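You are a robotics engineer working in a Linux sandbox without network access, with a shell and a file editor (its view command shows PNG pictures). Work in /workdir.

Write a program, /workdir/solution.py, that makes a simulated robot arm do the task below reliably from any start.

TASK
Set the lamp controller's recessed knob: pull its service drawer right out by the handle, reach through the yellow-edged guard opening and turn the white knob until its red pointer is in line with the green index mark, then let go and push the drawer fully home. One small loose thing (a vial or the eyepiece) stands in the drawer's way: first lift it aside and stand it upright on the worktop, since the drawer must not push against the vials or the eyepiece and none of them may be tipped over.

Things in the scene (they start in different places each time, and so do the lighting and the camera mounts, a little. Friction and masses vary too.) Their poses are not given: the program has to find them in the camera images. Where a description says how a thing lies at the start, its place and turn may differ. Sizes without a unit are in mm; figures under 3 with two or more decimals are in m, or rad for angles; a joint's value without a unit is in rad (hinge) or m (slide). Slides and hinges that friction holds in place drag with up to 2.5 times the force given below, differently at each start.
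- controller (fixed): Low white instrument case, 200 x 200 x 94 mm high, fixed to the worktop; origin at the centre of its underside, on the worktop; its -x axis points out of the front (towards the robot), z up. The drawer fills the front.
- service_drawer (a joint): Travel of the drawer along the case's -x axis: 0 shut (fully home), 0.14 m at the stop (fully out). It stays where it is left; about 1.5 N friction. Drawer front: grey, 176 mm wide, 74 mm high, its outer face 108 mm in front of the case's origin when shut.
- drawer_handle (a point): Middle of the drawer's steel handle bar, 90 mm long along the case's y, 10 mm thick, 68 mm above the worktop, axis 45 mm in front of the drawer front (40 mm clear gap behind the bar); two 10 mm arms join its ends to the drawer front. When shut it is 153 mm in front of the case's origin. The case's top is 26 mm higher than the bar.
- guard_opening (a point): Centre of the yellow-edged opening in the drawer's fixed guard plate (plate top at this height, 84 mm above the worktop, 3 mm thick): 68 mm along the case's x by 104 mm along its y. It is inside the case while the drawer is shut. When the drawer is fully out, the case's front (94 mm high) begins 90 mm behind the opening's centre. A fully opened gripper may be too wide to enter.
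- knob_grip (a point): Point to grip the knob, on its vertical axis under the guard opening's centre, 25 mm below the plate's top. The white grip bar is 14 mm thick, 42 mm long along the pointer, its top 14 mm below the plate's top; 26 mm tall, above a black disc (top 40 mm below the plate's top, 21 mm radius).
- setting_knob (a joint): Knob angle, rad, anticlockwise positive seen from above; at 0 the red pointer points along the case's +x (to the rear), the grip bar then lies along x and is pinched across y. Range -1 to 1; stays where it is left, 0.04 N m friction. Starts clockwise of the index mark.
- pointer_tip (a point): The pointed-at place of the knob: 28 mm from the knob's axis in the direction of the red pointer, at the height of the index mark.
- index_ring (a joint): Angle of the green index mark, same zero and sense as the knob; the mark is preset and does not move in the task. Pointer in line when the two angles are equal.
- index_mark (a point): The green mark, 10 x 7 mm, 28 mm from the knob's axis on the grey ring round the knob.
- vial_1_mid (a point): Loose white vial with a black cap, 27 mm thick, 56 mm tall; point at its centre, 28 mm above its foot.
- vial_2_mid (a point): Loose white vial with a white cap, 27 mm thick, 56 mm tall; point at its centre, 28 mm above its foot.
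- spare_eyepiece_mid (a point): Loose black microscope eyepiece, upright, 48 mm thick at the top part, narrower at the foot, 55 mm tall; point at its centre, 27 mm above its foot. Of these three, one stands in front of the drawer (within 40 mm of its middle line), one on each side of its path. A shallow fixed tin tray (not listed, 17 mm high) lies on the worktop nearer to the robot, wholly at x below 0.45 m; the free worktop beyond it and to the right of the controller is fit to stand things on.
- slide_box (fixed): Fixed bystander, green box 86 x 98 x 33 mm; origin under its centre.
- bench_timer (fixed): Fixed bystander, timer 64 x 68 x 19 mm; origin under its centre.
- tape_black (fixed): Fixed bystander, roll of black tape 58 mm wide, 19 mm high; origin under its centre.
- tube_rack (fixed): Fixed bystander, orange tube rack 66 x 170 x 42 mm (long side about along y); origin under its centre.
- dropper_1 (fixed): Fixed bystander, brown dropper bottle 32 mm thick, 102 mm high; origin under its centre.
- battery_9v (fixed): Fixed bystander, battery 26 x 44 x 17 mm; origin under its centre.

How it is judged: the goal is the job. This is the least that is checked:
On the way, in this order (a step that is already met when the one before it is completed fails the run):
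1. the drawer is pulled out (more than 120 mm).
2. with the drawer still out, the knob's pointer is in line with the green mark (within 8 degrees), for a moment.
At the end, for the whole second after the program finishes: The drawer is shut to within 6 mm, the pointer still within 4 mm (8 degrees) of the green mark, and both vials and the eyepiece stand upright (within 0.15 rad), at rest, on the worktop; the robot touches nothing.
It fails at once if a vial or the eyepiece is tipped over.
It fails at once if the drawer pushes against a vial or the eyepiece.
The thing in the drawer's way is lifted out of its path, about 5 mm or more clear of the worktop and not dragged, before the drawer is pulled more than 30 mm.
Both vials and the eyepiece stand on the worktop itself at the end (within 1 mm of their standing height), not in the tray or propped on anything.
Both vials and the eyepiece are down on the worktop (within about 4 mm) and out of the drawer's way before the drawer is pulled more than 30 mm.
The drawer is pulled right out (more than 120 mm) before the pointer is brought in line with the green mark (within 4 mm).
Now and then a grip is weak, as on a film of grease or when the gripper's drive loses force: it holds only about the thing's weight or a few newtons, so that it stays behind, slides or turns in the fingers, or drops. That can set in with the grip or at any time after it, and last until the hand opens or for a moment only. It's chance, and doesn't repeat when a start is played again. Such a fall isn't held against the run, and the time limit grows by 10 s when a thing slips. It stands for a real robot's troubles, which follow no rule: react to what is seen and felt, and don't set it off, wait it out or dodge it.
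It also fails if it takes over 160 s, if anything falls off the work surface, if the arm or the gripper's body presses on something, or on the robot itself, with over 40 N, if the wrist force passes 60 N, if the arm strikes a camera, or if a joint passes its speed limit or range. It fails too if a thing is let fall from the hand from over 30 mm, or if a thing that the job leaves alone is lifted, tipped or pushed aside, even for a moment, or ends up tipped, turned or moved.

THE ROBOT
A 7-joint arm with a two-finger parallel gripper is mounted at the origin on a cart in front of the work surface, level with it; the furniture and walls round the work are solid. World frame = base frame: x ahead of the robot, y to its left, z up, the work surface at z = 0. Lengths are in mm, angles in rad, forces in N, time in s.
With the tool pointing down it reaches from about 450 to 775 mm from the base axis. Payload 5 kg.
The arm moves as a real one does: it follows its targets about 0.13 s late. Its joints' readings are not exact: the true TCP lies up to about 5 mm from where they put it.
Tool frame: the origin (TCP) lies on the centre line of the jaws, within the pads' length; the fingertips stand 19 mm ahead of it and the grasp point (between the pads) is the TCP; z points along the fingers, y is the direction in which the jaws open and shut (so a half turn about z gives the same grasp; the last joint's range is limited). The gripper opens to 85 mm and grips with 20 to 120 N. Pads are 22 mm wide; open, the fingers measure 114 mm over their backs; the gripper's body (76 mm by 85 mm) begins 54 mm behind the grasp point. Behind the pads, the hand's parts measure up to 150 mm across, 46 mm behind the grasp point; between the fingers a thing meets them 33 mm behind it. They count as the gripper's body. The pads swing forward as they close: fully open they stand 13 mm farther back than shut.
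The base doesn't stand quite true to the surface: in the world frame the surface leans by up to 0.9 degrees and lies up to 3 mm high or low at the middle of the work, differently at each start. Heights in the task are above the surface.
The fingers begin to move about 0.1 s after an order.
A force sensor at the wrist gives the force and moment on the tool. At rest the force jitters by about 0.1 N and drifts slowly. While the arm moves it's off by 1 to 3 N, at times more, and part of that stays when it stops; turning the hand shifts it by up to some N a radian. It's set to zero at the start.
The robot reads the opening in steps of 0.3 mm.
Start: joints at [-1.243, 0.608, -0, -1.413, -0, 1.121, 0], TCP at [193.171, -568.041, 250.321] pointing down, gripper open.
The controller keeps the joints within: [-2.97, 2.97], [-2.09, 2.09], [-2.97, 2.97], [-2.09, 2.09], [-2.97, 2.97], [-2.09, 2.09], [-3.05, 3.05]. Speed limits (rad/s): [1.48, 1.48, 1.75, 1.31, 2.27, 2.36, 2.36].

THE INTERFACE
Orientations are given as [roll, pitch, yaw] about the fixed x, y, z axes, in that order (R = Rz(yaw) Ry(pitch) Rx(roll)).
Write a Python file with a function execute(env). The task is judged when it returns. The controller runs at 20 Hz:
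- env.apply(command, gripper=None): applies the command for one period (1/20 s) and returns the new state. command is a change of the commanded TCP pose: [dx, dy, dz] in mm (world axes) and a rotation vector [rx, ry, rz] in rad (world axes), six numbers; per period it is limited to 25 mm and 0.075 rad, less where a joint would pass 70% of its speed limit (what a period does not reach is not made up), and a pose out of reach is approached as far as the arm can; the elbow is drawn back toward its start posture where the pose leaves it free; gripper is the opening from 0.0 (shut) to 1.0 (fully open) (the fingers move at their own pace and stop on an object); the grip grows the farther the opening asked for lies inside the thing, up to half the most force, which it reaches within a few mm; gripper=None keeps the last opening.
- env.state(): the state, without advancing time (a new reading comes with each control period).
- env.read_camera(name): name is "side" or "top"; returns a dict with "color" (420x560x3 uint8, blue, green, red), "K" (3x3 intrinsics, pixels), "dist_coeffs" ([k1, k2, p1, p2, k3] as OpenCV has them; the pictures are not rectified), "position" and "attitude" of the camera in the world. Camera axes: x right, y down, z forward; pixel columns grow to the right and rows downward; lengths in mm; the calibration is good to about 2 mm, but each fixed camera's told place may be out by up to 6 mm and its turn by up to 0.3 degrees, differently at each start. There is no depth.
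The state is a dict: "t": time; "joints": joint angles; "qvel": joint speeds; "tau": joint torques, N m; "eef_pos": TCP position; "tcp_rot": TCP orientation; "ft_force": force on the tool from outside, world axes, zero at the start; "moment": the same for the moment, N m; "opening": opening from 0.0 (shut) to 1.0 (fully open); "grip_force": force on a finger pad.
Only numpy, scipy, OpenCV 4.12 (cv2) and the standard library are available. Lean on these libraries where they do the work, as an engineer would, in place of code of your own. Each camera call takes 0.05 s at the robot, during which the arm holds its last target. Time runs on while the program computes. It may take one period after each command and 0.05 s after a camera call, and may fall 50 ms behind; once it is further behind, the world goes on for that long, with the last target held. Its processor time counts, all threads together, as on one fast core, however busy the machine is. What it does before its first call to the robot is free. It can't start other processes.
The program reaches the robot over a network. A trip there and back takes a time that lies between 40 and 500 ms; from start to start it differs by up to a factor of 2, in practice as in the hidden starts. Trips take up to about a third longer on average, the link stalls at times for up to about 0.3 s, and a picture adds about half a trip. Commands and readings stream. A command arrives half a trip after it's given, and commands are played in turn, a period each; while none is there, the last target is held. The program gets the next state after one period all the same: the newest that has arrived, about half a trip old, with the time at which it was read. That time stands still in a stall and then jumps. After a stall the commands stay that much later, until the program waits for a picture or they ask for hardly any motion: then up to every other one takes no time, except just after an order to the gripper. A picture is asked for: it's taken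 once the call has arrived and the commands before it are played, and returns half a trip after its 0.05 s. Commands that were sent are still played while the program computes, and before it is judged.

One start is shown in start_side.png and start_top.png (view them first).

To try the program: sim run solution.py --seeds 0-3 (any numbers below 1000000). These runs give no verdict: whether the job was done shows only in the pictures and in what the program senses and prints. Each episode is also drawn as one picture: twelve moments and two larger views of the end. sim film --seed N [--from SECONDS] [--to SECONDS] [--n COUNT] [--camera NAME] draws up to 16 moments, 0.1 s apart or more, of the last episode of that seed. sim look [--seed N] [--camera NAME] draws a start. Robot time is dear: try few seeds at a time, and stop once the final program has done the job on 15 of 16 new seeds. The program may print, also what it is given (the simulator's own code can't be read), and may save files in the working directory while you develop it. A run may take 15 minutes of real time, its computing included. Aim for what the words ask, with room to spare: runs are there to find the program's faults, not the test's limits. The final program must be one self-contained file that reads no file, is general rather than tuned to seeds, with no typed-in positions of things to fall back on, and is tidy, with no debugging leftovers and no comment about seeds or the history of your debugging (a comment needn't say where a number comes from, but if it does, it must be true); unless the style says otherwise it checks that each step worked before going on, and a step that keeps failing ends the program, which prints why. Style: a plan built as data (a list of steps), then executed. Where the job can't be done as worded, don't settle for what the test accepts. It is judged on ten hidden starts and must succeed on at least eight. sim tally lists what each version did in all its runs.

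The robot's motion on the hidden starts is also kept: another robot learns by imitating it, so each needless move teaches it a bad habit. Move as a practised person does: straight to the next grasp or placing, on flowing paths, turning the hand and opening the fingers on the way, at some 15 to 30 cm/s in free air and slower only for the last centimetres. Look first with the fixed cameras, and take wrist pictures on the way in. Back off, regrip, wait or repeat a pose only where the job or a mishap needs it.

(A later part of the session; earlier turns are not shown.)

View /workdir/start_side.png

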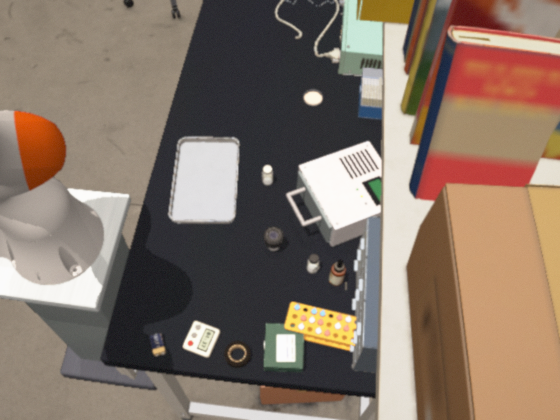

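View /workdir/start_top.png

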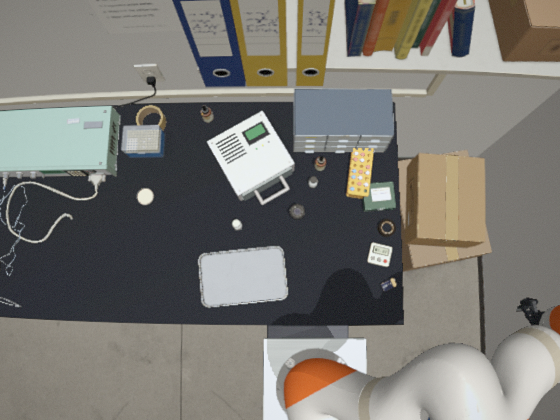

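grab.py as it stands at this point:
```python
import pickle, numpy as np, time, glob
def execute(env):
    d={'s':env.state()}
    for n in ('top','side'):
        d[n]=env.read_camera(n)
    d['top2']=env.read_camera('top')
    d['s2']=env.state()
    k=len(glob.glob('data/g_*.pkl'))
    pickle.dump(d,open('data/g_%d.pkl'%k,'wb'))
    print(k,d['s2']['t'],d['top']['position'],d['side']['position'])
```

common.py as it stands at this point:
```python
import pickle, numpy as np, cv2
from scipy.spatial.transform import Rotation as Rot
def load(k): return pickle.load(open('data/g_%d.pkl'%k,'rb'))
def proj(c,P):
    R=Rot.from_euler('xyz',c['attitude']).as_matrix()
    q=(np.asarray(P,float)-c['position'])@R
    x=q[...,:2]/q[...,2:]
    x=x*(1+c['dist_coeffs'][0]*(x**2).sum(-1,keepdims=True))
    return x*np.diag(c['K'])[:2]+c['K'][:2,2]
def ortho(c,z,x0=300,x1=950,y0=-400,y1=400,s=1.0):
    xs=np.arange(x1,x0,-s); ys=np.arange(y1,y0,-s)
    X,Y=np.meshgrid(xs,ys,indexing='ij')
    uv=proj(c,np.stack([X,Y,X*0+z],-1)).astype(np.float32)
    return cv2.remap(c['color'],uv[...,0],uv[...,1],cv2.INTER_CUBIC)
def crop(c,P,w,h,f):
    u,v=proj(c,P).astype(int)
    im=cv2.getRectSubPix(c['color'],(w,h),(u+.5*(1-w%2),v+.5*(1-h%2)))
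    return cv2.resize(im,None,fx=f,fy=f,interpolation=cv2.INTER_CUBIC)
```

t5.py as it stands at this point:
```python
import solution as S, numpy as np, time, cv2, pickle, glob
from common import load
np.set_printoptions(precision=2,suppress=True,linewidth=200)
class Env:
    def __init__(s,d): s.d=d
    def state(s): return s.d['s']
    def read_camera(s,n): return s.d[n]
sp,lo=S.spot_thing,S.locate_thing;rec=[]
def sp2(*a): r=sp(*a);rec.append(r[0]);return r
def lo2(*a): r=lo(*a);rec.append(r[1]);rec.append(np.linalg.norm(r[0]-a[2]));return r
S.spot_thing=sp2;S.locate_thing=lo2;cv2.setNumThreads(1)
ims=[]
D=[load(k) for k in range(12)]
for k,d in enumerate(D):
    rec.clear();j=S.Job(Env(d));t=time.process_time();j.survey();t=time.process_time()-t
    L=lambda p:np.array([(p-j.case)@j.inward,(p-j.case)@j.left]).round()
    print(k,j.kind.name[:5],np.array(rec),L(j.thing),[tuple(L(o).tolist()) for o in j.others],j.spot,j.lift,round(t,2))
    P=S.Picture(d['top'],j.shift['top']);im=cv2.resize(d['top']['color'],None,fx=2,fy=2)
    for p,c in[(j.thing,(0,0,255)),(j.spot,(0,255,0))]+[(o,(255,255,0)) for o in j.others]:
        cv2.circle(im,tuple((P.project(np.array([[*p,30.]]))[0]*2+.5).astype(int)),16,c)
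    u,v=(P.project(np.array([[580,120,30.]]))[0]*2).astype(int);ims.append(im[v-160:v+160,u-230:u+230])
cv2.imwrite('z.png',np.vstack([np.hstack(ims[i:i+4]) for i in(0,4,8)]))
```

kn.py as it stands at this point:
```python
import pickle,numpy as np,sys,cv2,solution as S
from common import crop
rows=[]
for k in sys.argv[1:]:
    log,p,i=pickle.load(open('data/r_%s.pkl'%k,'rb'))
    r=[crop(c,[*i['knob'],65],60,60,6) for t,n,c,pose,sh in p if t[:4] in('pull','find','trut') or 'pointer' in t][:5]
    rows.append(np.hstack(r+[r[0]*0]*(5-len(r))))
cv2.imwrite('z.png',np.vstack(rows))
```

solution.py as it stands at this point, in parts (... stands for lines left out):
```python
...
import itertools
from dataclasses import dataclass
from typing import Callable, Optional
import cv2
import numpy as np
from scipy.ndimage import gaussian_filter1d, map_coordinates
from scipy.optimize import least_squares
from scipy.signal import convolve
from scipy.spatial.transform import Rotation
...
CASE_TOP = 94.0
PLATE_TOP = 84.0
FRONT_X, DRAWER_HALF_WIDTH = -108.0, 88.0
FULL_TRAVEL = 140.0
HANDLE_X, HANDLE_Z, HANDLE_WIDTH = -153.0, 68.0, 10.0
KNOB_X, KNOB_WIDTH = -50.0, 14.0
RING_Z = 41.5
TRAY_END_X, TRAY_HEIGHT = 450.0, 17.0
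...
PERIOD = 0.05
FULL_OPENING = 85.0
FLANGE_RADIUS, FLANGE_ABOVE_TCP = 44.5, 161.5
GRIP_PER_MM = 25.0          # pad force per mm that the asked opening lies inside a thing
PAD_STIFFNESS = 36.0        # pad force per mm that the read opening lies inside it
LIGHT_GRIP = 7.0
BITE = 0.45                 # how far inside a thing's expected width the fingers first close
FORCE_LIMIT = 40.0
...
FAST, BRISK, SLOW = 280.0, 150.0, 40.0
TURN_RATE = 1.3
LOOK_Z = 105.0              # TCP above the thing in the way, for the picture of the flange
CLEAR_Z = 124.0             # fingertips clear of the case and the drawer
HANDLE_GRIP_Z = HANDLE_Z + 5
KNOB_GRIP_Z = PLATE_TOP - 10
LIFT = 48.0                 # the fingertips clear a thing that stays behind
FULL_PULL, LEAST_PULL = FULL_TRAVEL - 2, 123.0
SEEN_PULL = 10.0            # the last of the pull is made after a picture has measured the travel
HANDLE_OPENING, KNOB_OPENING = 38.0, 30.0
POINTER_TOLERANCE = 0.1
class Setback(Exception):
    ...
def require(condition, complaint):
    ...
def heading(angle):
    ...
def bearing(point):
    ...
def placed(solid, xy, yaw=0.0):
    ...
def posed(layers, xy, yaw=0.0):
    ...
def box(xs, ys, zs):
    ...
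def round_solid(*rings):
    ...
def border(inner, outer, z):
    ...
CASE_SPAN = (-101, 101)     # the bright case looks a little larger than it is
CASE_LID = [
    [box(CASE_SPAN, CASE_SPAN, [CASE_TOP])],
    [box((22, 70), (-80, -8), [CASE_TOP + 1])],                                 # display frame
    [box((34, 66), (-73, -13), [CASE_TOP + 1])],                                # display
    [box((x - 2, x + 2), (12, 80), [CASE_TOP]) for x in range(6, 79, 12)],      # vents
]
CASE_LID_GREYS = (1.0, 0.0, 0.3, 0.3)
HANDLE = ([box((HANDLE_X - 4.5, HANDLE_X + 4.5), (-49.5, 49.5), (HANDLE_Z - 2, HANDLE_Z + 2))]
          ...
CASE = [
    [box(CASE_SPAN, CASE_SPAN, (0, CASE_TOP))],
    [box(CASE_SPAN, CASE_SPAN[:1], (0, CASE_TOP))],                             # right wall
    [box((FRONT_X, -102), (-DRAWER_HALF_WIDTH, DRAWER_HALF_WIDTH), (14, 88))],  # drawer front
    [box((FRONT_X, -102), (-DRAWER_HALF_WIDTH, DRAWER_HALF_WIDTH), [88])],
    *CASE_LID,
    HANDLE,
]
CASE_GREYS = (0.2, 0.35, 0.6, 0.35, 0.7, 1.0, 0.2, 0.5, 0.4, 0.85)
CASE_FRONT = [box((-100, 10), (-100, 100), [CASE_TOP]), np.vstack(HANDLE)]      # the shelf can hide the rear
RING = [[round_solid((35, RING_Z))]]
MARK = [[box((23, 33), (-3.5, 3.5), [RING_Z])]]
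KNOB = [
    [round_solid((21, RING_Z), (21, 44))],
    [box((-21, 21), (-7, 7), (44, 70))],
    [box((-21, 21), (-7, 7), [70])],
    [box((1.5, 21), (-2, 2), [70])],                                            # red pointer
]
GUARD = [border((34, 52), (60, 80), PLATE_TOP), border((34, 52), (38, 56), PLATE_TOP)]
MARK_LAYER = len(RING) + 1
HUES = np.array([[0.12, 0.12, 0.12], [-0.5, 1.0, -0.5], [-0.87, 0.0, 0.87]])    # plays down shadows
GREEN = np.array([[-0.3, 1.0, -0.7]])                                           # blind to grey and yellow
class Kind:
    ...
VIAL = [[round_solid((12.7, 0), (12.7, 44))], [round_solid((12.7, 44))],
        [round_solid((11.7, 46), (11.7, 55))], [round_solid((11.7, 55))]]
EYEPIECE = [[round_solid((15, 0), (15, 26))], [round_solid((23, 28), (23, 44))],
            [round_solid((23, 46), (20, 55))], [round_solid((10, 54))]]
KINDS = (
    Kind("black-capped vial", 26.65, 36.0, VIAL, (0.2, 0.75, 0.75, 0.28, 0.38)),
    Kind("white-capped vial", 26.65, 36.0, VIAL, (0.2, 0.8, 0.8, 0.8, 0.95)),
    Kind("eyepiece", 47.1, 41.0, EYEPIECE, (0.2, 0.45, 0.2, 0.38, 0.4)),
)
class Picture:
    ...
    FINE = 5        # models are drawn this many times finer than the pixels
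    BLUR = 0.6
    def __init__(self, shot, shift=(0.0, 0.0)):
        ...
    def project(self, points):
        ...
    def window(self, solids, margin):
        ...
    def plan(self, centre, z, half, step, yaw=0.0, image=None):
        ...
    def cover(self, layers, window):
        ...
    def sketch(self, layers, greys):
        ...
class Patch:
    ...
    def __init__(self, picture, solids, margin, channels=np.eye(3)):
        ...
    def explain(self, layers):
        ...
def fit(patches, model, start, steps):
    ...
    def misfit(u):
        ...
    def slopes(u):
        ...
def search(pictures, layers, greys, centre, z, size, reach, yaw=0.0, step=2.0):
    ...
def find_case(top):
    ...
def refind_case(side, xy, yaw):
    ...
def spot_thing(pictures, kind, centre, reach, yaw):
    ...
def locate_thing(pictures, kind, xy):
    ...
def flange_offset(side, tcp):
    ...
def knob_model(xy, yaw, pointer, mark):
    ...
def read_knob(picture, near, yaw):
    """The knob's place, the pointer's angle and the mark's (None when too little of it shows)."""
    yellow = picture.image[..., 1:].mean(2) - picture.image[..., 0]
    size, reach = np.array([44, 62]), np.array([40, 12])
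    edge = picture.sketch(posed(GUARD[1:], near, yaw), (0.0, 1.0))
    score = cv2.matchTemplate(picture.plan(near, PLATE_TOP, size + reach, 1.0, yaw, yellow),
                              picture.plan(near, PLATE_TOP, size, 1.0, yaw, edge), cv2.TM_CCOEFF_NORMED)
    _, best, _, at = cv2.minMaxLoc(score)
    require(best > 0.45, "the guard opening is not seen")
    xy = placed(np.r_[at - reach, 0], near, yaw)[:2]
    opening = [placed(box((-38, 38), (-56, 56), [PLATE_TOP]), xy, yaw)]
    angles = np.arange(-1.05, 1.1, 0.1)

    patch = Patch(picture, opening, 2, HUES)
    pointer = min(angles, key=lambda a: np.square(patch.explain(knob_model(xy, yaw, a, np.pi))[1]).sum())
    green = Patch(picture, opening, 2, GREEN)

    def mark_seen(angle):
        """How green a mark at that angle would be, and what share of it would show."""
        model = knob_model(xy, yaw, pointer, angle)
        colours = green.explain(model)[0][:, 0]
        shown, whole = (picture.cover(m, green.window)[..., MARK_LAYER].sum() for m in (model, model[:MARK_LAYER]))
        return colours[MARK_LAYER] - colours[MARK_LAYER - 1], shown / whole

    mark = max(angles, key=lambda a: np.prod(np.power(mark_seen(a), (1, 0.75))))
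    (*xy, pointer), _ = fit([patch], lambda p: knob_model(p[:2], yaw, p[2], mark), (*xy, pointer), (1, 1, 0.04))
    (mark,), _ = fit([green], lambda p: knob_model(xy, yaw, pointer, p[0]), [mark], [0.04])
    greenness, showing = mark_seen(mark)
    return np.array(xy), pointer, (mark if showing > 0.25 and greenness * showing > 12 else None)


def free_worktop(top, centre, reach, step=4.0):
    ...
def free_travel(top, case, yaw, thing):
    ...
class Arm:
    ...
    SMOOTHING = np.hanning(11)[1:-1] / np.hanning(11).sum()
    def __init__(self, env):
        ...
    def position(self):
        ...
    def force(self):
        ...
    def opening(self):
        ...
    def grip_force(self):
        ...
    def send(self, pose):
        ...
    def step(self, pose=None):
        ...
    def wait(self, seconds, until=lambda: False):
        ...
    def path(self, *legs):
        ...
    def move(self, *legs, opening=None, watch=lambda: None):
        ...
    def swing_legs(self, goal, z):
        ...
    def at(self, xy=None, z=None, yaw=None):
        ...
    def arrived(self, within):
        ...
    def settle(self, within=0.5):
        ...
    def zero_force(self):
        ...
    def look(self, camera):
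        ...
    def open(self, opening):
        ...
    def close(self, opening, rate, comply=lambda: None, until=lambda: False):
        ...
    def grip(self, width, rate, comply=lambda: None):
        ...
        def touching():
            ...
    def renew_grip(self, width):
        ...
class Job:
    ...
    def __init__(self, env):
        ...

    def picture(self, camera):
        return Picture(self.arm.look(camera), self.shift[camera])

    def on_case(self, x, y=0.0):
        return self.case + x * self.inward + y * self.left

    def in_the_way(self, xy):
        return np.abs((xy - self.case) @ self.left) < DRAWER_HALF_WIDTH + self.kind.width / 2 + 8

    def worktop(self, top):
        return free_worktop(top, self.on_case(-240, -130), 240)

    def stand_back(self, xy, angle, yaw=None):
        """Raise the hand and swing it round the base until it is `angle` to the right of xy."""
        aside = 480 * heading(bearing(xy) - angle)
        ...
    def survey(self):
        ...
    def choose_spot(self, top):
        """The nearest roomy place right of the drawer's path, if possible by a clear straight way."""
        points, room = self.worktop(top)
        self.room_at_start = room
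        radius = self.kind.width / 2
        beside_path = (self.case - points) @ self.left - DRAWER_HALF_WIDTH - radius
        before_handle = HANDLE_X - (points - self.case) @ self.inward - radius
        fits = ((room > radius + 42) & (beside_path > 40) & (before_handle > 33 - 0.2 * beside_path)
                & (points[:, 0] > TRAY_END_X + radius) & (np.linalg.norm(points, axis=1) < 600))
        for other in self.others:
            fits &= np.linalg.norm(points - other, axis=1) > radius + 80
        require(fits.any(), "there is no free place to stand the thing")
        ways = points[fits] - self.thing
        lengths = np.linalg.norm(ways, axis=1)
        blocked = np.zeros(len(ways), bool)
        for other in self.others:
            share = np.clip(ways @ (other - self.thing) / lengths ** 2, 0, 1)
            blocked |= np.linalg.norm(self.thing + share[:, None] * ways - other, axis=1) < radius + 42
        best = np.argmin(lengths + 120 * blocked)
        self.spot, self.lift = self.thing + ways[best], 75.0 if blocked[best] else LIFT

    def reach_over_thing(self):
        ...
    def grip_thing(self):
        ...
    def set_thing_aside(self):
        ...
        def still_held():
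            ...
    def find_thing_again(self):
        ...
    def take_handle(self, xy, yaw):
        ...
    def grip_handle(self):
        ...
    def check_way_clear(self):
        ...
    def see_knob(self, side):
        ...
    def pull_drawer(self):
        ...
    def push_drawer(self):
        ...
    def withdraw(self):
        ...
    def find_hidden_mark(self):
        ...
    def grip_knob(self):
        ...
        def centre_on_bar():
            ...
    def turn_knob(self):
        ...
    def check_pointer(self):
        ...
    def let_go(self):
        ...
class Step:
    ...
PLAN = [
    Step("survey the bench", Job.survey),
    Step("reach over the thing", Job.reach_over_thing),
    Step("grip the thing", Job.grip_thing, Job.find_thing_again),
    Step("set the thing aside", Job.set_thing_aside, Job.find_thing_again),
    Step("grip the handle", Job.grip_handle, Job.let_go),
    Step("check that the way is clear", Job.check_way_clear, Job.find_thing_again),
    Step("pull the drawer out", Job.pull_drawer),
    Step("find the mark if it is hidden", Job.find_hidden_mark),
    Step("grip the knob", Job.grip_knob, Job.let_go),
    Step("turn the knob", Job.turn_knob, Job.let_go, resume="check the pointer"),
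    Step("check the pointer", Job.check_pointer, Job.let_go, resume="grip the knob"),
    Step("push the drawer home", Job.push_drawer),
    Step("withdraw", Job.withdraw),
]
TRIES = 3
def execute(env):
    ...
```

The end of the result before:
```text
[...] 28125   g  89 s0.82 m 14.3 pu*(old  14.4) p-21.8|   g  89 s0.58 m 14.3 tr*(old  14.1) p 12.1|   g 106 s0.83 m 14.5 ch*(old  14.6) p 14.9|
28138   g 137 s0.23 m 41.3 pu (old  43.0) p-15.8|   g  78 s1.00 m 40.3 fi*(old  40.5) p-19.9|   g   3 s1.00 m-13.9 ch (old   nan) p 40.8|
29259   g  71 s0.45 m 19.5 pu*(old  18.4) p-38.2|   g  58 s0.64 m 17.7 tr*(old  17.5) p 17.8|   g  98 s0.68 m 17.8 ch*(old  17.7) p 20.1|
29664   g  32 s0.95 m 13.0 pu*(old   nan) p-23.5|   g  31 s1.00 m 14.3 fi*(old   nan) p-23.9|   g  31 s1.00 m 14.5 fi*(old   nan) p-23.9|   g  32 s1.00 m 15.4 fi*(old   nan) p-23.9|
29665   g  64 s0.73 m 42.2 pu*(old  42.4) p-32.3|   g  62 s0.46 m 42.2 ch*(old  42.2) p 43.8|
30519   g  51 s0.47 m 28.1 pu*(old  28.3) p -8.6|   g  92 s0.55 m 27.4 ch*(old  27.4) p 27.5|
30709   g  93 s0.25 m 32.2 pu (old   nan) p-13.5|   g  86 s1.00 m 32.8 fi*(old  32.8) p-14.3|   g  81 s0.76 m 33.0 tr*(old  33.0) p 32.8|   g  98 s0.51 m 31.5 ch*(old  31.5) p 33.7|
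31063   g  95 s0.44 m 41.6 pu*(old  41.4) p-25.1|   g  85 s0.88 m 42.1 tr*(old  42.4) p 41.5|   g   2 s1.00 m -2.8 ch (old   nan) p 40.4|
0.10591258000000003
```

```bash
cd /workdir; sed -i 's/showing > 0.25 and greenness/showing > 0.1 and greenness/' solution.py; sim run solution.py --seeds 102-102 | grep -v drawn; sim run solution.py --seeds 200-207
```

```text
seed 102: ran (36.02 s, 0.11 s of it while the program computed)
  peaks (forces smoothed over 0.04 s; joint_speed as a share of its limit): {'wrist_N': 19.64, 'joint_speed': 0.49}
  printed:
    the knob is set and the drawer is shut
1 run
seed 200: ran (34.65 s, 0.1 s of it while the program computed)
  peaks (forces smoothed over 0.04 s; joint_speed as a share of its limit): {'wrist_N': 26.77, 'joint_speed': 0.49}
  printed:
    the knob is set and the drawer is shut
seed 201: ran (34.23 s, 0.1 s of it while the program computed)
  peaks (forces smoothed over 0.04 s; joint_speed as a share of its limit): {'wrist_N': 34.4, 'joint_speed': 0.5}
  printed:
    the knob is set and the drawer is shut
seed 202: ran (36.03 s, 0.12 s of it while the program computed)
  peaks (forces smoothed over 0.04 s; joint_speed as a share of its limit): {'wrist_N': 20.99, 'joint_speed': 0.5}
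  printed:
    the knob is set and the drawer is shut
seed 203: ran (35.36 s, 0.12 s of it while the program computed)
  peaks (forces smoothed over 0.04 s; joint_speed as a share of its limit): {'wrist_N': 20.49, 'joint_speed': 0.5}
  printed:
    the knob is set and the drawer is shut
seed 204: ran (35.39 s, 0.07 s of it while the program computed)
  peaks (forces smoothed over 0.04 s; joint_speed as a share of its limit): {'wrist_N': 19.77, 'joint_speed': 0.49}
  printed:
    the knob is set and the drawer is shut
seed 205: ran (36.04 s, 0.11 s of it while the program computed)
  peaks (forces smoothed over 0.04 s; joint_speed as a share of its limit): {'wrist_N': 22.04, 'joint_speed': 0.5}
  printed:
    the knob is set and the drawer is shut
seed 206: ran (35.51 s, 0.11 s of it while the program computed)
  peaks (forces smoothed over 0.04 s; joint_speed as a share of its limit): {'wrist_N': 25.24, 'joint_speed': 0.5}
  printed:
    the knob is set and the drawer is shut
seed 207: ran (33.44 s, 0.12 s of it while the program computed)
  peaks (forces smoothed over 0.04 s; joint_speed as a share of its limit): {'wrist_N': 21.06, 'joint_speed': 0.5}
  printed:
    the knob is set and the drawer is shut
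seed 200 drawn, picture: /workdir/pics/film_51_200.png
seed 201 drawn, picture: /workdir/pics/film_51_201.png
seed 202 drawn, picture: /workdir/pics/film_51_202.png
seed 203 drawn, picture: /workdir/pics/film_51_203.png
seed 204 drawn, picture: /workdir/pics/film_51_204.png
seed 205 drawn, picture: /workdir/pics/film_51_205.png
seed 206 drawn, picture: /workdir/pics/film_51_206.png
seed 207 drawn, picture: /workdir/pics/film_51_207.png
8 run
```

```bash
cd /workdir; sim run solution.py --seeds 208-215 | grep -v drawn; python3 - <<'E'
import cv2,glob,numpy as np
ims=[]
for s in range(200,216):
    im=cv2.imread(sorted(glob.glob('pics/film_*_%d.png'%s))[-1])[675:,600:]
    c=cv2.resize(im[90:330,190:440],None,fx=1.9,fy=1.9,interpolation=cv2.INTER_CUBIC);c=(255*(c/255)**.7).astype(np.uint8);cv2.putText(c,str(s),(5,25),0,.8,(0,255,255),2);ims.append(c)
cv2.imwrite('z.png',np.vstack([np.hstack(ims[i:i+4]) for i in range(0,16,4)]))
E
```

View /workdir/z.png

```text
seed 208: ran (40.43 s, 0.15 s of it while the program computed)
  peaks (forces smoothed over 0.04 s; joint_speed as a share of its limit): {'wrist_N': 25.17, 'joint_speed': 0.5}
  printed:
    the knob is set and the drawer is shut
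seed 209: ran (37.68 s, 0.14 s of it while the program computed)
  peaks (forces smoothed over 0.04 s; joint_speed as a share of its limit): {'wrist_N': 29.51, 'joint_speed': 0.5}
  printed:
    the knob is set and the drawer is shut
seed 210: ran (33.77 s, 0.12 s of it while the program computed)
  peaks (forces smoothed over 0.04 s; joint_speed as a share of its limit): {'wrist_N': 24.42, 'joint_speed': 0.5}
  printed:
    the knob is set and the drawer is shut
seed 211: ran (33.82 s, 0.14 s of it while the program computed)
  peaks (forces smoothed over 0.04 s; joint_speed as a share of its limit): {'wrist_N': 19.2, 'joint_speed': 0.49}
  printed:
    the knob is set and the drawer is shut
seed 212: ran (35.37 s, 0.12 s of it while the program computed)
  peaks (forces smoothed over 0.04 s; joint_speed as a share of its limit): {'wrist_N': 20.15, 'joint_speed': 0.5}
  printed:
    the knob is set and the drawer is shut
seed 213: ran (33.58 s, 0.1 s of it while the program computed)
  peaks (forces smoothed over 0.04 s; joint_speed as a share of its limit): {'wrist_N': 26.08, 'joint_speed': 0.49}
  printed:
    the knob is set and the drawer is shut
seed 214: ran (35.99 s, 0.09 s of it while the program computed)
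  peaks (forces smoothed over 0.04 s; joint_speed as a share of its limit): {'wrist_N': 33.91, 'joint_speed': 0.5}
  printed:
    the knob is set and the drawer is shut
seed 215: ran (6.63 s, 0.29 s of it while the program computed)
  peaks (forces smoothed over 0.04 s; joint_speed as a share of its limit): {'wrist_N': 0.04, 'joint_speed': 0.0}
  printed:
    'survey the bench' failed: there is no free place to stand the thing
    'survey the bench' failed: there is no free place to stand the thing
    'survey the bench' failed: there is no free place to stand the thing
    stopping: 'survey the bench' failed 3 times
8 run
Traceback (most recent call last):
  File "<stdin>", line 4, in <module>
IndexError: list index out of range
```

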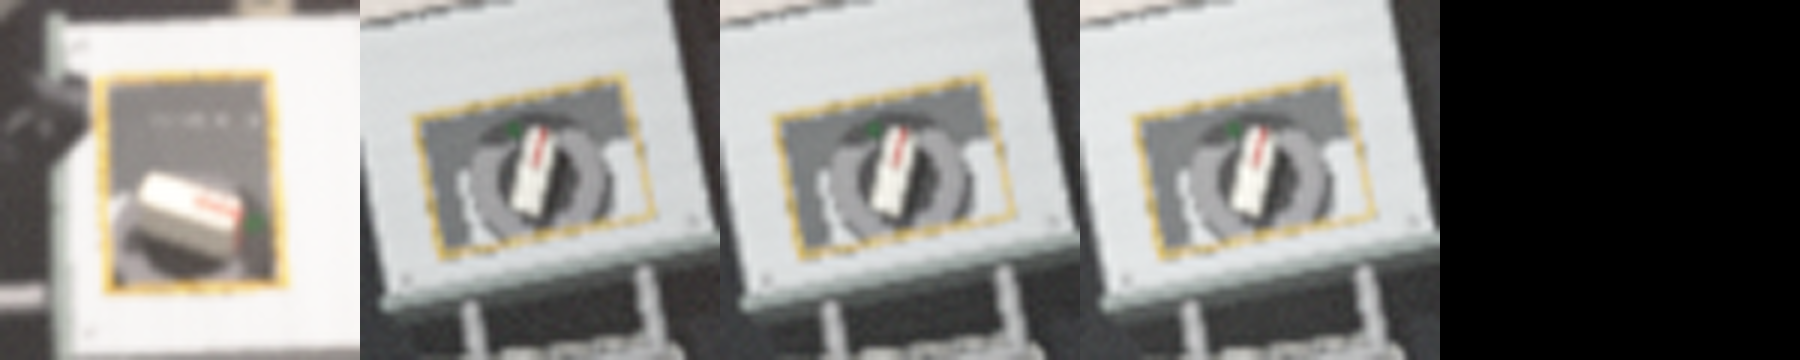

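```bash
cd /workdir; ls pics | tail -30 | tr '\n' ' '; sim run grab.py --seeds 215-215; cat > t8.py <<'E'
import solution as S, numpy as np, cv2
from common import load
class Env:
    def __init__(s,d): s.d=d
    def state(s): return s.d['s']
    def read_camera(s,n): return s.d[n]
d=load(12);j=S.Job(Env(d))
try: j.survey()
except S.Setback as e: print(e)
print(j.kind.name,j.case,j.yaw,j.thing,j.others,j.spot,j.lift)
P=S.Picture(d['top'],j.shift['top']);pts,room=j.worktop(P);n=int(len(room)**.5)
a=P.plan(j.on_case(-240,-130),10,(240,240),1.)
cv2.imwrite('z.png',np.hstack([a[::-1],cv2.resize(room.reshape(n,n)*3,(481,481))[::-1]]))
E
python3 t8.py
```

View /workdir/z.png

```text
film_33_14.png film_33_15.png film_41_100.png film_41_101.png film_41_102.png film_41_103.png film_41_104.png film_41_105.png film_41_106.png film_41_107.png film_42_102.png film_43_102.png film_51_200.png film_51_201.png film_51_202.png film_51_203.png film_51_204.png film_51_205.png film_51_206.png film_51_207.png film_59_208.png film_59_209.png film_59_210.png film_59_211.png film_59_212.png film_59_213.png film_59_214.png look_1.png look_2.png look_3.png seed 215: ran (3.8 s)
  peaks (forces smoothed over 0.04 s; joint_speed as a share of its limit): {'wrist_N': 0.03, 'joint_speed': 0.0}
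  printed:
    12 2.2417 [ 301.24950643   94.66148578 1586.52540396] [ 639.67012752 -603.79221334 1207.30976584]
1 run
there is no free place to stand the thing
eyepiece [700.06793017 269.43011336] 0.7639936810328632 [566.56394659  93.92204568] [array([499.20480061, 269.48652863]), array([639.47795967,  16.11044284])] None None
[ WARN:0@0.482] global loadsave.cpp:1063 imwrite_ Unsupported depth image for selected encoder is fallbacked to CV_8U.
```

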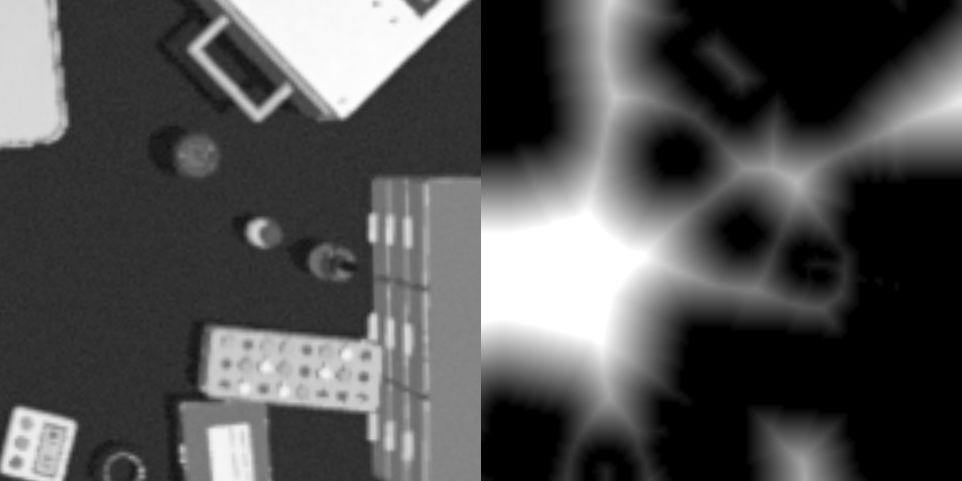

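```bash
cd /workdir; python3 - <<'E'
s=open('solution.py').read()
def R(a,b):
    global s
    assert a in s,a
    s=s.replace(a,b)
def B(a,b,new):
    global s
    i=s.index(a);j=s.index(b,i);s=s[:i]+new+s[j:]
B("        fits = ((room > radius + 42)","        require(fits.any()",'''        from_others = np.min([np.linalg.norm(points - other, axis=1) for other in self.others], axis=0)
        margins = np.array([room - radius - 32, beside_path - 15, from_others - radius - 70])
        fits = ((margins > 0).all(0) & (before_handle > 33 - 0.2 * beside_path)
                & (points[:, 0] > TRAY_END_X + radius) & (np.linalg.norm(points, axis=1) < 600))
''')
R("        best = np.argmin(lengths + 120 * blocked)\n","        cramped = np.maximum([[10], [25], [10]] - margins[:, fits], 0).sum(0)\n        best = np.argmin(lengths + 120 * blocked + 5 * cramped)\n")
open('solution.py','w').write(s)
E
export OMP_NUM_THREADS=1 OPENBLAS_NUM_THREADS=1; python3 t8.py 2>/dev/null;  python3 t5.py | awk '{print $1,$2,$(NF-3),$(NF-2),$(NF-1)}'
cat > t9.py <<'E'
import solution as S, numpy as np, cv2
from common import load
class Env:
    def __init__(s,d): s.d=d
    def state(s): return s.d['s']
rng=np.random.default_rng(0);J=S.Job(Env(load(0)));bad=[]
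G=np.stack(np.meshgrid(np.arange(380,800,4.),np.arange(-300,400,4.)),-1);P=G.reshape(-1,2)
def rect(x0,x1,y0,y1): return (G[...,0]>x0)&(G[...,0]<x1)&(G[...,1]>y0)&(G[...,1]<y1)
def disc(c,r): return np.linalg.norm(G-c,axis=-1)<r
fixed=rect(580,760,-175,-75)|rect(545,640,-260,-148)|rect(375,450,-240,-160)|disc((492,-222),28)|disc((697,-20),20)|rect(0,438,90,365)|rect(735,900,-300,65)
for n in range(1500):
    J.case=np.array([rng.uniform(670,730),rng.uniform(190,360)]);J.yaw=rng.uniform(0,.82);J.inward=S.heading(J.yaw);J.left=S.heading(J.yaw+np.pi/2)
    J.kind=S.KINDS[rng.choice([0,2])];J.thing=J.on_case(rng.uniform(-235,-205),rng.uniform(-40,40))
    J.others=[J.on_case(-160,145),J.on_case(rng.uniform(-245,-150),rng.uniform(-160,-130))]
    occ=fixed|disc(J.thing,J.kind.width/2)|disc(J.others[1],16 if J.kind.width>40 else 24)
    room=cv2.distanceTransform((~occ).view(np.uint8),cv2.DIST_L2,5).ravel()*4
    J.worktop=lambda t:(P,room)
    try:J.choose_spot(None)
    except S.Setback: bad.append((*J.case.round(),round(J.yaw,2),J.kind.width))
print(len(bad),np.array(bad[:25]))
E
python3 t9.py; sim run dev.py --seeds 215-215 | tee o.txt;  python3 kn.py $(grep -o 'r_[0-9]*' o.txt | cut -c3-)
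```

View /workdir/z.png

```text
eyepiece [700.06793017 269.43011336] 0.7639936810328632 [566.56394659  93.92204568] [array([499.20480061, 269.48652863]), array([639.47795967,  16.11044284])] [ 516.70438488 -106.47471406] 48.0
0 white [502.93 42.78] 48.0
1 black -20.7 ] 48.0
2 eyepi [474.07 12.59] 48.0
the tray 129 of 140
3 eyepi [519.41 -42.22] 48.0
4 black [466.13 7.25] 48.0
5 white [465.15 32.46] 48.0
6 eyepi [474.42 -34.12] 75.0
7 eyepi [476.09 -4.61] 75.0
8 eyepi [502.04 49.48] 48.0
9 black [534.83 -61.53] 48.0
10 eyepi [473.87 -41.39] 75.0
11 white [473.65 66.23] 48.0
35 [[6.91e+02 1.92e+02 7.60e-01 4.71e+01]
 [6.91e+02 1.97e+02 8.10e-01 4.71e+01]
 [7.24e+02 2.05e+02 7.90e-01 4.71e+01]
 [7.03e+02 2.68e+02 8.20e-01 4.71e+01]
 [6.71e+02 1.96e+02 8.00e-01 4.71e+01]
 [7.21e+02 2.19e+02 7.70e-01 4.71e+01]
 [7.13e+02 2.59e+02 7.80e-01 4.71e+01]
 [7.28e+02 2.16e+02 7.20e-01 4.71e+01]
 [6.85e+02 1.95e+02 7.60e-01 4.71e+01]
 [6.97e+02 2.16e+02 8.10e-01 4.71e+01]
 [7.04e+02 2.29e+02 7.60e-01 4.71e+01]
 [7.19e+02 2.11e+02 8.20e-01 4.71e+01]
 [7.18e+02 2.00e+02 8.10e-01 4.71e+01]
 [6.99e+02 2.22e+02 7.80e-01 4.71e+01]
 [6.85e+02 2.27e+02 8.00e-01 4.71e+01]
 [7.21e+02 2.23e+02 7.40e-01 4.71e+01]
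 [7.28e+02 2.55e+02 7.80e-01 4.71e+01]
 [6.76e+02 1.93e+02 7.90e-01 4.71e+01]
 [6.97e+02 2.23e+02 7.60e-01 4.71e+01]
 [7.06e+02 1.94e+02 7.90e-01 4.71e+01]
 [7.13e+02 2.18e+02 7.60e-01 4.71e+01]
 [7.07e+02 2.49e+02 8.10e-01 4.71e+01]
 [6.97e+02 2.03e+02 7.20e-01 4.71e+01]
 [7.29e+02 2.27e+02 8.20e-01 4.71e+01]
 [6.85e+02 2.06e+02 8.10e-01 4.71e+01]]
seed 215: ran (37.6 s, 0.12 s of it while the program computed)
  peaks (forces smoothed over 0.04 s; joint_speed as a share of its limit): {'wrist_N': 17.31, 'joint_speed': 0.5}
  printed:
      0.0 survey the bench F  0 w 85.1 g 0.0 ('eyepiece', np.float64(0.76), array([566.56,  93.92]), array([ 516.7 , -106.47]), 48.0)
      6.0 reach over the t F  2 w 83.1 g 0.0 [-2.48 -5.48]
      8.5 grip the thing   F  2 w 46.7 g 5.9 
     11.9 set the thing as F 14 w 46.7 g 7.1 
     16.9 grip the handle  F 16 w  9.8 g 6.4 
     16.9 check that the w F  0 w  9.8 g 6.4 ('seen-put', array([0., 0.]))
     20.0 pull the drawer  F 17 w  9.8 g 8.2 (array([138.  , -38.64,  29.81]), 'handle by cam - by hand -0.88')
     24.1 grip the knob    F 18 w 13.9 g11.3 [0.16 0.22]
     26.3 turn the knob    F  8 w 13.9 g11.7 [0.21 0.2 ]
     30.2 check the pointe F  6 w  9.8 g 6.5 (array([138.4 ,  29.91,  29.81]), 'handle by cam - by hand -1.35')
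     33.7 push the drawer  F 14 w  9.8 g 6.7 0.53
     35.6 withdraw         F 14 w 38.1 g 0.0 
    the knob is set and the drawer is shut
    data/r_30124.pkl
seed 215 drawn, picture: /workdir/pics/film_61_215.png
1 run
```

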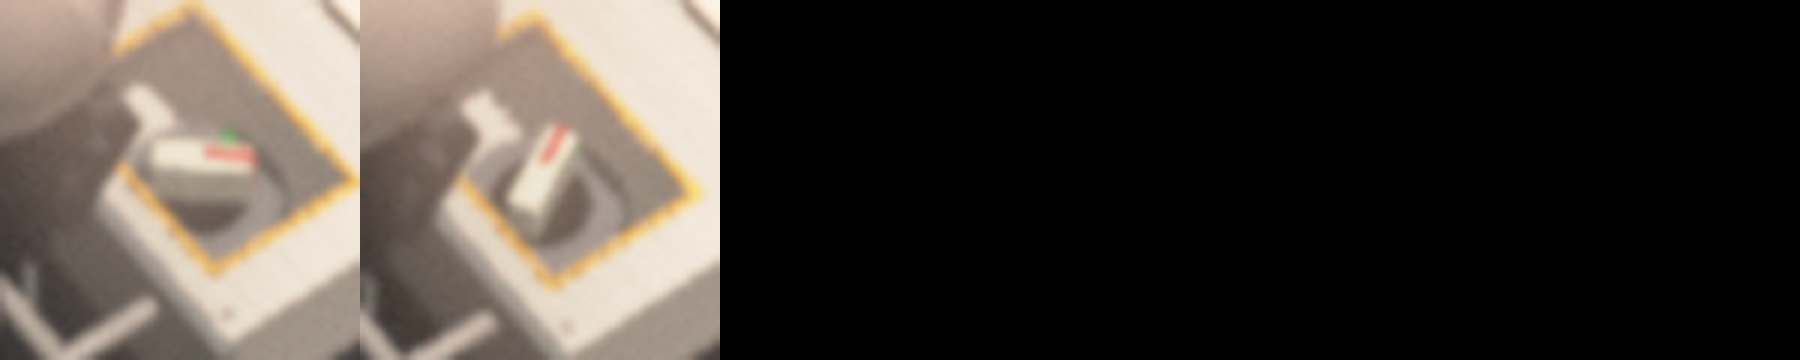

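```bash
cd /workdir; python3 - <<'E'
s=open('solution.py').read()
def R(a,b):
    global s
    assert a in s,a
    s=s.replace(a,b)
def B(a,b,new):
    global s
    i=s.index(a);j=s.index(b,i);s=s[:i]+new+s[j:]
B("    def in_the_way","    def worktop",'''    def gaps(self, xy):
        """The gaps from the thing, standing at xy, to the side of the drawer's path and to its end."""
        offset, radius = xy - self.case, self.kind.width / 2
        path_end = HANDLE_X - FULL_TRAVEL - 45      # with room for the hand on the handle
        return np.abs(offset @ self.left) - DRAWER_HALF_WIDTH - radius, path_end - offset @ self.inward - radius

    def in_the_way(self, xy):
        return np.maximum(*self.gaps(xy)) < 8

''')
B("        beside_path = (self","        require(fits.any()",'''        beside, beyond = self.gaps(points)
        before_handle = HANDLE_X - (points - self.case) @ self.inward - radius
        from_others = np.min([np.linalg.norm(points - other, axis=1) for other in self.others], axis=0) - radius
        fits = (((points - self.case) @ self.left < 0) & (np.maximum(beside, beyond) > 15)
                & (room > radius + 32) & (from_others > 70) & (before_handle > 33 - 0.2 * beside)
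                & (points[:, 0] > TRAY_END_X + radius) & (np.linalg.norm(points, axis=1) < 600))
''')
R("np.maximum([[10], [25], [10]] - margins[:, fits], 0).sum(0)","np.maximum([radius + 42 - room, 40 - beside, 80 - from_others], 0).sum(0)[fits]")
open('solution.py','w').write(s)
E
export OMP_NUM_THREADS=1 OPENBLAS_NUM_THREADS=1; python3 t8.py 2>/dev/null;  python3 t5.py | awk '{printf "%s %s %s | ",$1,$(NF-3),$(NF-2)}'; python3 t9.py; sim run solution.py --seeds 300-307 | grep -v -e drawn -e printed
```

```text
eyepiece [700.06793017 269.43011336] 0.7639936810328632 [566.56394659  93.92204568] [array([499.20480061, 269.48652863]), array([639.47795967,  16.11044284])] [ 516.70438488 -106.47471406] 48.0
0 [502.93 42.78] | 1 -20.7 ] | 2 [474.07 12.59] | the 129 of | 3 [519.41 -42.22] | 4 [466.13 7.25] | 5 [465.15 32.46] | 6 [474.42 -34.12] | 7 [476.09 -4.61] | 8 [502.04 49.48] | 9 [534.83 -61.53] | 10 [473.87 -41.39] | 11 [473.65 66.23] | 10 [[691.   192.     0.76  47.1 ]
 [691.   197.     0.81  47.1 ]
 [671.   196.     0.8   47.1 ]
 [685.   195.     0.76  47.1 ]
 [676.   193.     0.79  47.1 ]
 [697.   203.     0.72  47.1 ]
 [685.   206.     0.81  47.1 ]
 [683.   208.     0.79  47.1 ]
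 [674.   196.     0.76  47.1 ]
 [691.   195.     0.72  47.1 ]]
seed 300: ran (35.99 s, 0.1 s of it while the program computed)
  peaks (forces smoothed over 0.04 s; joint_speed as a share of its limit): {'wrist_N': 24.46, 'joint_speed': 0.49}
    the knob is set and the drawer is shut
seed 301: ran (35.23 s, 0.1 s of it while the program computed)
  peaks (forces smoothed over 0.04 s; joint_speed as a share of its limit): {'wrist_N': 16.76, 'joint_speed': 0.5}
    the knob is set and the drawer is shut
seed 302: ran (36.54 s, 0.09 s of it while the program computed)
  peaks (forces smoothed over 0.04 s; joint_speed as a share of its limit): {'wrist_N': 22.91, 'joint_speed': 0.5}
    the knob is set and the drawer is shut
seed 303: ran (32.65 s, 0.08 s of it while the program computed)
  peaks (forces smoothed over 0.04 s; joint_speed as a share of its limit): {'wrist_N': 20.18, 'joint_speed': 0.49}
    the knob is set and the drawer is shut
seed 304: ran (37.76 s, 0.08 s of it while the program computed)
  peaks (forces smoothed over 0.04 s; joint_speed as a share of its limit): {'wrist_N': 20.89, 'joint_speed': 0.5}
    the knob is set and the drawer is shut
seed 305: ran (33.98 s, 0.11 s of it while the program computed)
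  peaks (forces smoothed over 0.04 s; joint_speed as a share of its limit): {'wrist_N': 22.42, 'joint_speed': 0.5}
    the knob is set and the drawer is shut
seed 306: ran (33.52 s, 0.12 s of it while the program computed)
  peaks (forces smoothed over 0.04 s; joint_speed as a share of its limit): {'wrist_N': 26.45, 'joint_speed': 0.49}
    the knob is set and the drawer is shut
seed 307: ran (33.85 s, 0.07 s of it while the program computed)
  peaks (forces smoothed over 0.04 s; joint_speed as a share of its limit): {'wrist_N': 23.99, 'joint_speed': 0.5}
    the knob is set and the drawer is shut
8 run
```

```bash
cd /workdir; sim run solution.py --seeds 308-315 | grep -v -e drawn -e printed; python3 - <<'E'
import cv2,glob,numpy as np
ims=[]
for s in range(300,316):
    g=glob.glob('pics/film_*_%d.png'%s)
    if not g: ims.append(ims[0]*0);continue
    im=cv2.imread(g[-1])[675:,600:]
    c=cv2.resize(im[90:330,190:440],None,fx=1.9,fy=1.9,interpolation=cv2.INTER_CUBIC);c=(255*(c/255)**.7).astype(np.uint8);cv2.putText(c,str(s),(5,25),0,.8,(0,255,255),2);ims.append(c)
cv2.imwrite('ends.png',np.vstack([np.hstack(ims[i:i+4]) for i in range(0,16,4)]))
E
```

View /workdir/ends.png

```text
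seed 308: ran (32.74 s, 0.12 s of it while the program computed)
  peaks (forces smoothed over 0.04 s; joint_speed as a share of its limit): {'wrist_N': 21.65, 'joint_speed': 0.5}
    the knob is set and the drawer is shut
seed 309: ran (35.41 s, 0.12 s of it while the program computed)
  peaks (forces smoothed over 0.04 s; joint_speed as a share of its limit): {'wrist_N': 22.82, 'joint_speed': 0.5}
    the tray is in the drawer's sweep: pulling 133 of 140 mm
    the knob is set and the drawer is shut
seed 310: ran (39.13 s, 0.15 s of it while the program computed)
  peaks (forces smoothed over 0.04 s; joint_speed as a share of its limit): {'wrist_N': 18.1, 'joint_speed': 0.5}
    the knob is set and the drawer is shut
seed 311: ran (36.53 s, 0.09 s of it while the program computed)
  peaks (forces smoothed over 0.04 s; joint_speed as a share of its limit): {'wrist_N': 29.93, 'joint_speed': 0.5}
    the knob is set and the drawer is shut
seed 312: ran (34.87 s, 0.11 s of it while the program computed)
  peaks (forces smoothed over 0.04 s; joint_speed as a share of its limit): {'wrist_N': 17.68, 'joint_speed': 0.49}
    the knob is set and the drawer is shut
seed 313: ran (35.49 s, 0.08 s of it while the program computed)
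  peaks (forces smoothed over 0.04 s; joint_speed as a share of its limit): {'wrist_N': 24.42, 'joint_speed': 0.5}
    the knob is set and the drawer is shut
seed 314: ran (34.21 s, 0.09 s of it while the program computed)
  peaks (forces smoothed over 0.04 s; joint_speed as a share of its limit): {'wrist_N': 21.62, 'joint_speed': 0.5}
    the knob is set and the drawer is shut
seed 315: ran (39.55 s, 0.11 s of it while the program computed)
  peaks (forces smoothed over 0.04 s; joint_speed as a share of its limit): {'wrist_N': 35.14, 'joint_speed': 0.5}
    the knob is set and the drawer is shut
8 run
```

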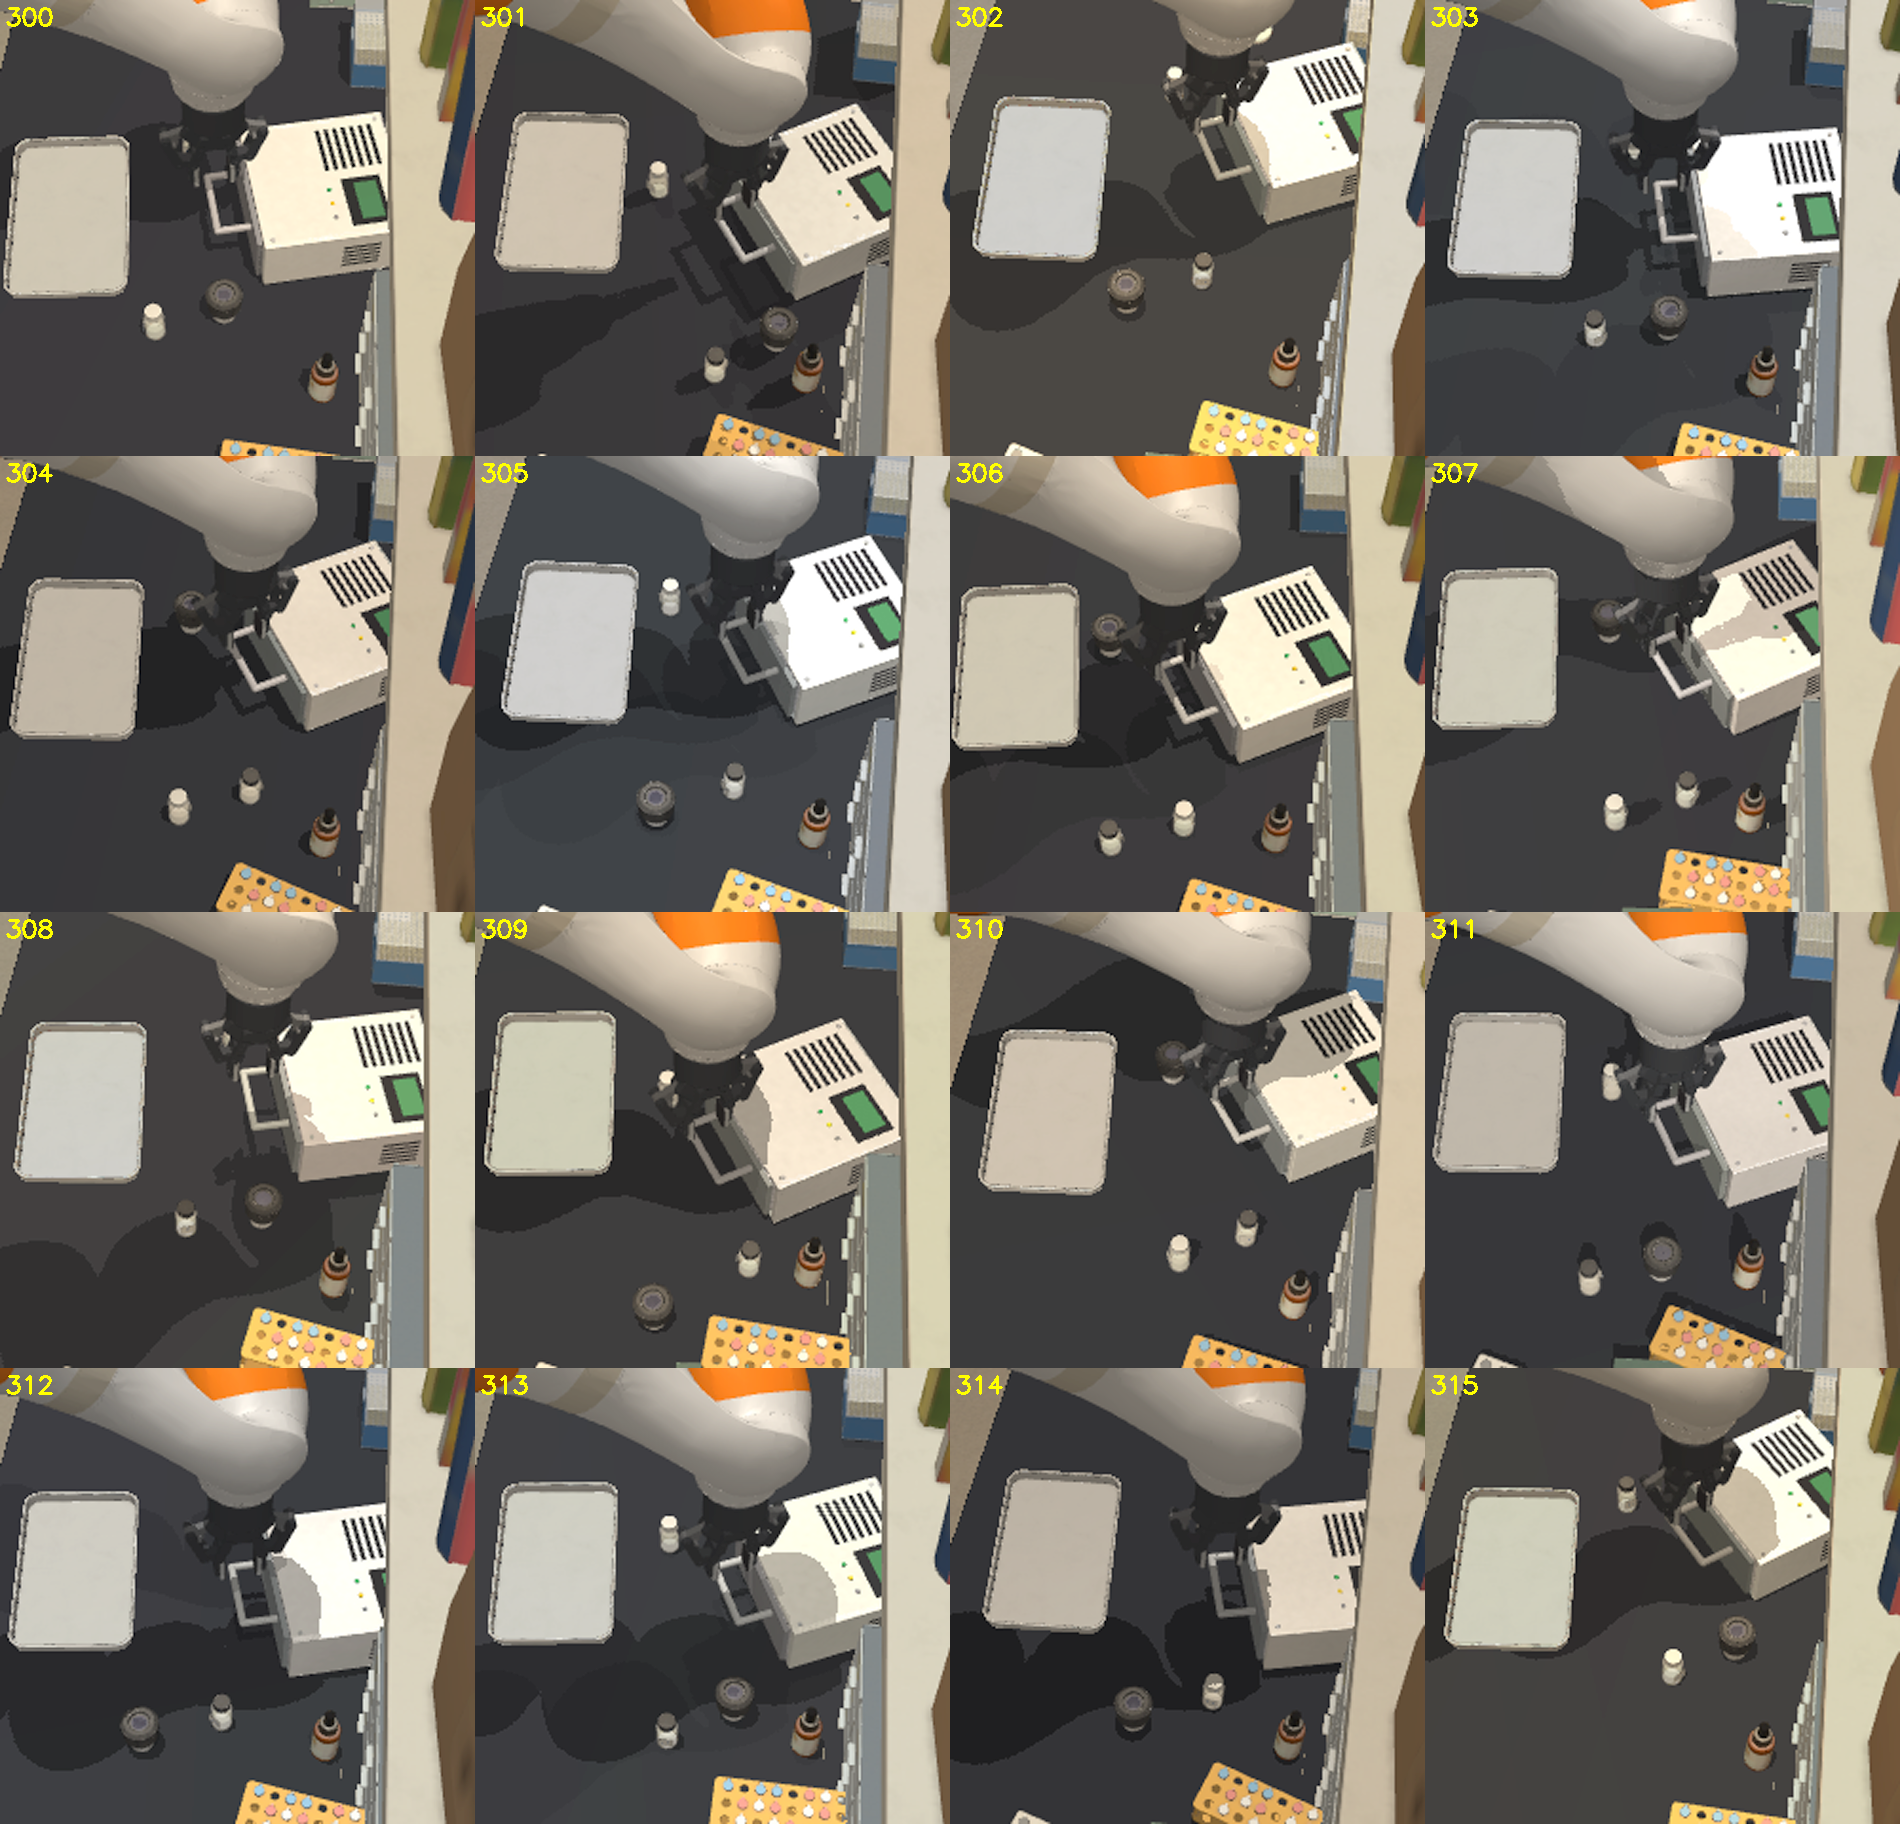

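```bash
cd /workdir; grep -n -i -E "print\(|seed|open\(['\"]|pickle|debug" solution.py; python3 - <<'E'
import re
s=open('solution.py').read()
print([n for n in set(re.findall(r'\b[A-Z][A-Z_]{2,}\b|(?<=def )\w+',s)) if len(re.findall(r'\b%s\b'%n,s))<2])
E
sim tally | tail -40
```

```text
529:            print("the grip gave way; gripping again")
598:            print(f"the tray is in the drawer's sweep: pulling {self.pull:.0f} of {FULL_TRAVEL:.0f} mm")
834:            print(f"'{step.name}' failed: {setback}")
836:                print(f"stopping: '{step.name}' failed {TRIES} times")
841:                print(f"stopping: {setback}")
844:    print("the knob is set and the drawer is shut")
846:        print(f"but the {job.kind.name} fell over and has been left lying")
['TCP', 'MORPH_ELLIPSE', 'INTER_LINEAR', 'MORPH_TOPHAT', 'execute', 'INTER_AREA']
versions 1-2: 13 runs
version 3, ex1.py: 1 runs, on seeds 0; peak wrist force 62 N, highest fall 0 mm
version 4, ex2.py: 1 runs, on seeds 0; peak wrist force 60 N, highest fall 0 mm
version 5, ex2.py: 1 runs, on seeds 0; peak wrist force 11 N, highest fall 0 mm
version 6, dev.py: 2 runs, on seeds 1-2; peak wrist force 29 N, highest fall 0 mm
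version 7, dev.py: 3 runs, on seeds 1-3; peak wrist force 60 N, highest fall 0 mm
version 8, dev.py: 5 runs, on seeds 3-7; peak wrist force 34 N, highest fall 0 mm
version 9, dev.py: 6 runs, on seeds 8-13; peak wrist force 25 N, highest fall 0 mm
version 10, devf.py: 2 runs, on seeds 14-15; peak wrist force 19 N, highest fall 0 mm
version 11, solution.py: 8 runs, on seeds 100-107; peak wrist force 24 N, highest fall 0 mm
version 12, dev.py: 2 runs, on seeds 102,215; peak wrist force 17 N, highest fall 0 mm
version 13, solution.py: 17 runs, on seeds 102,200-215; peak wrist force 34 N, highest fall 0 mm
version 14, solution.py as it stands: 16 runs, on seeds 300-315; peak wrist force 35 N, highest fall 0 mm
```

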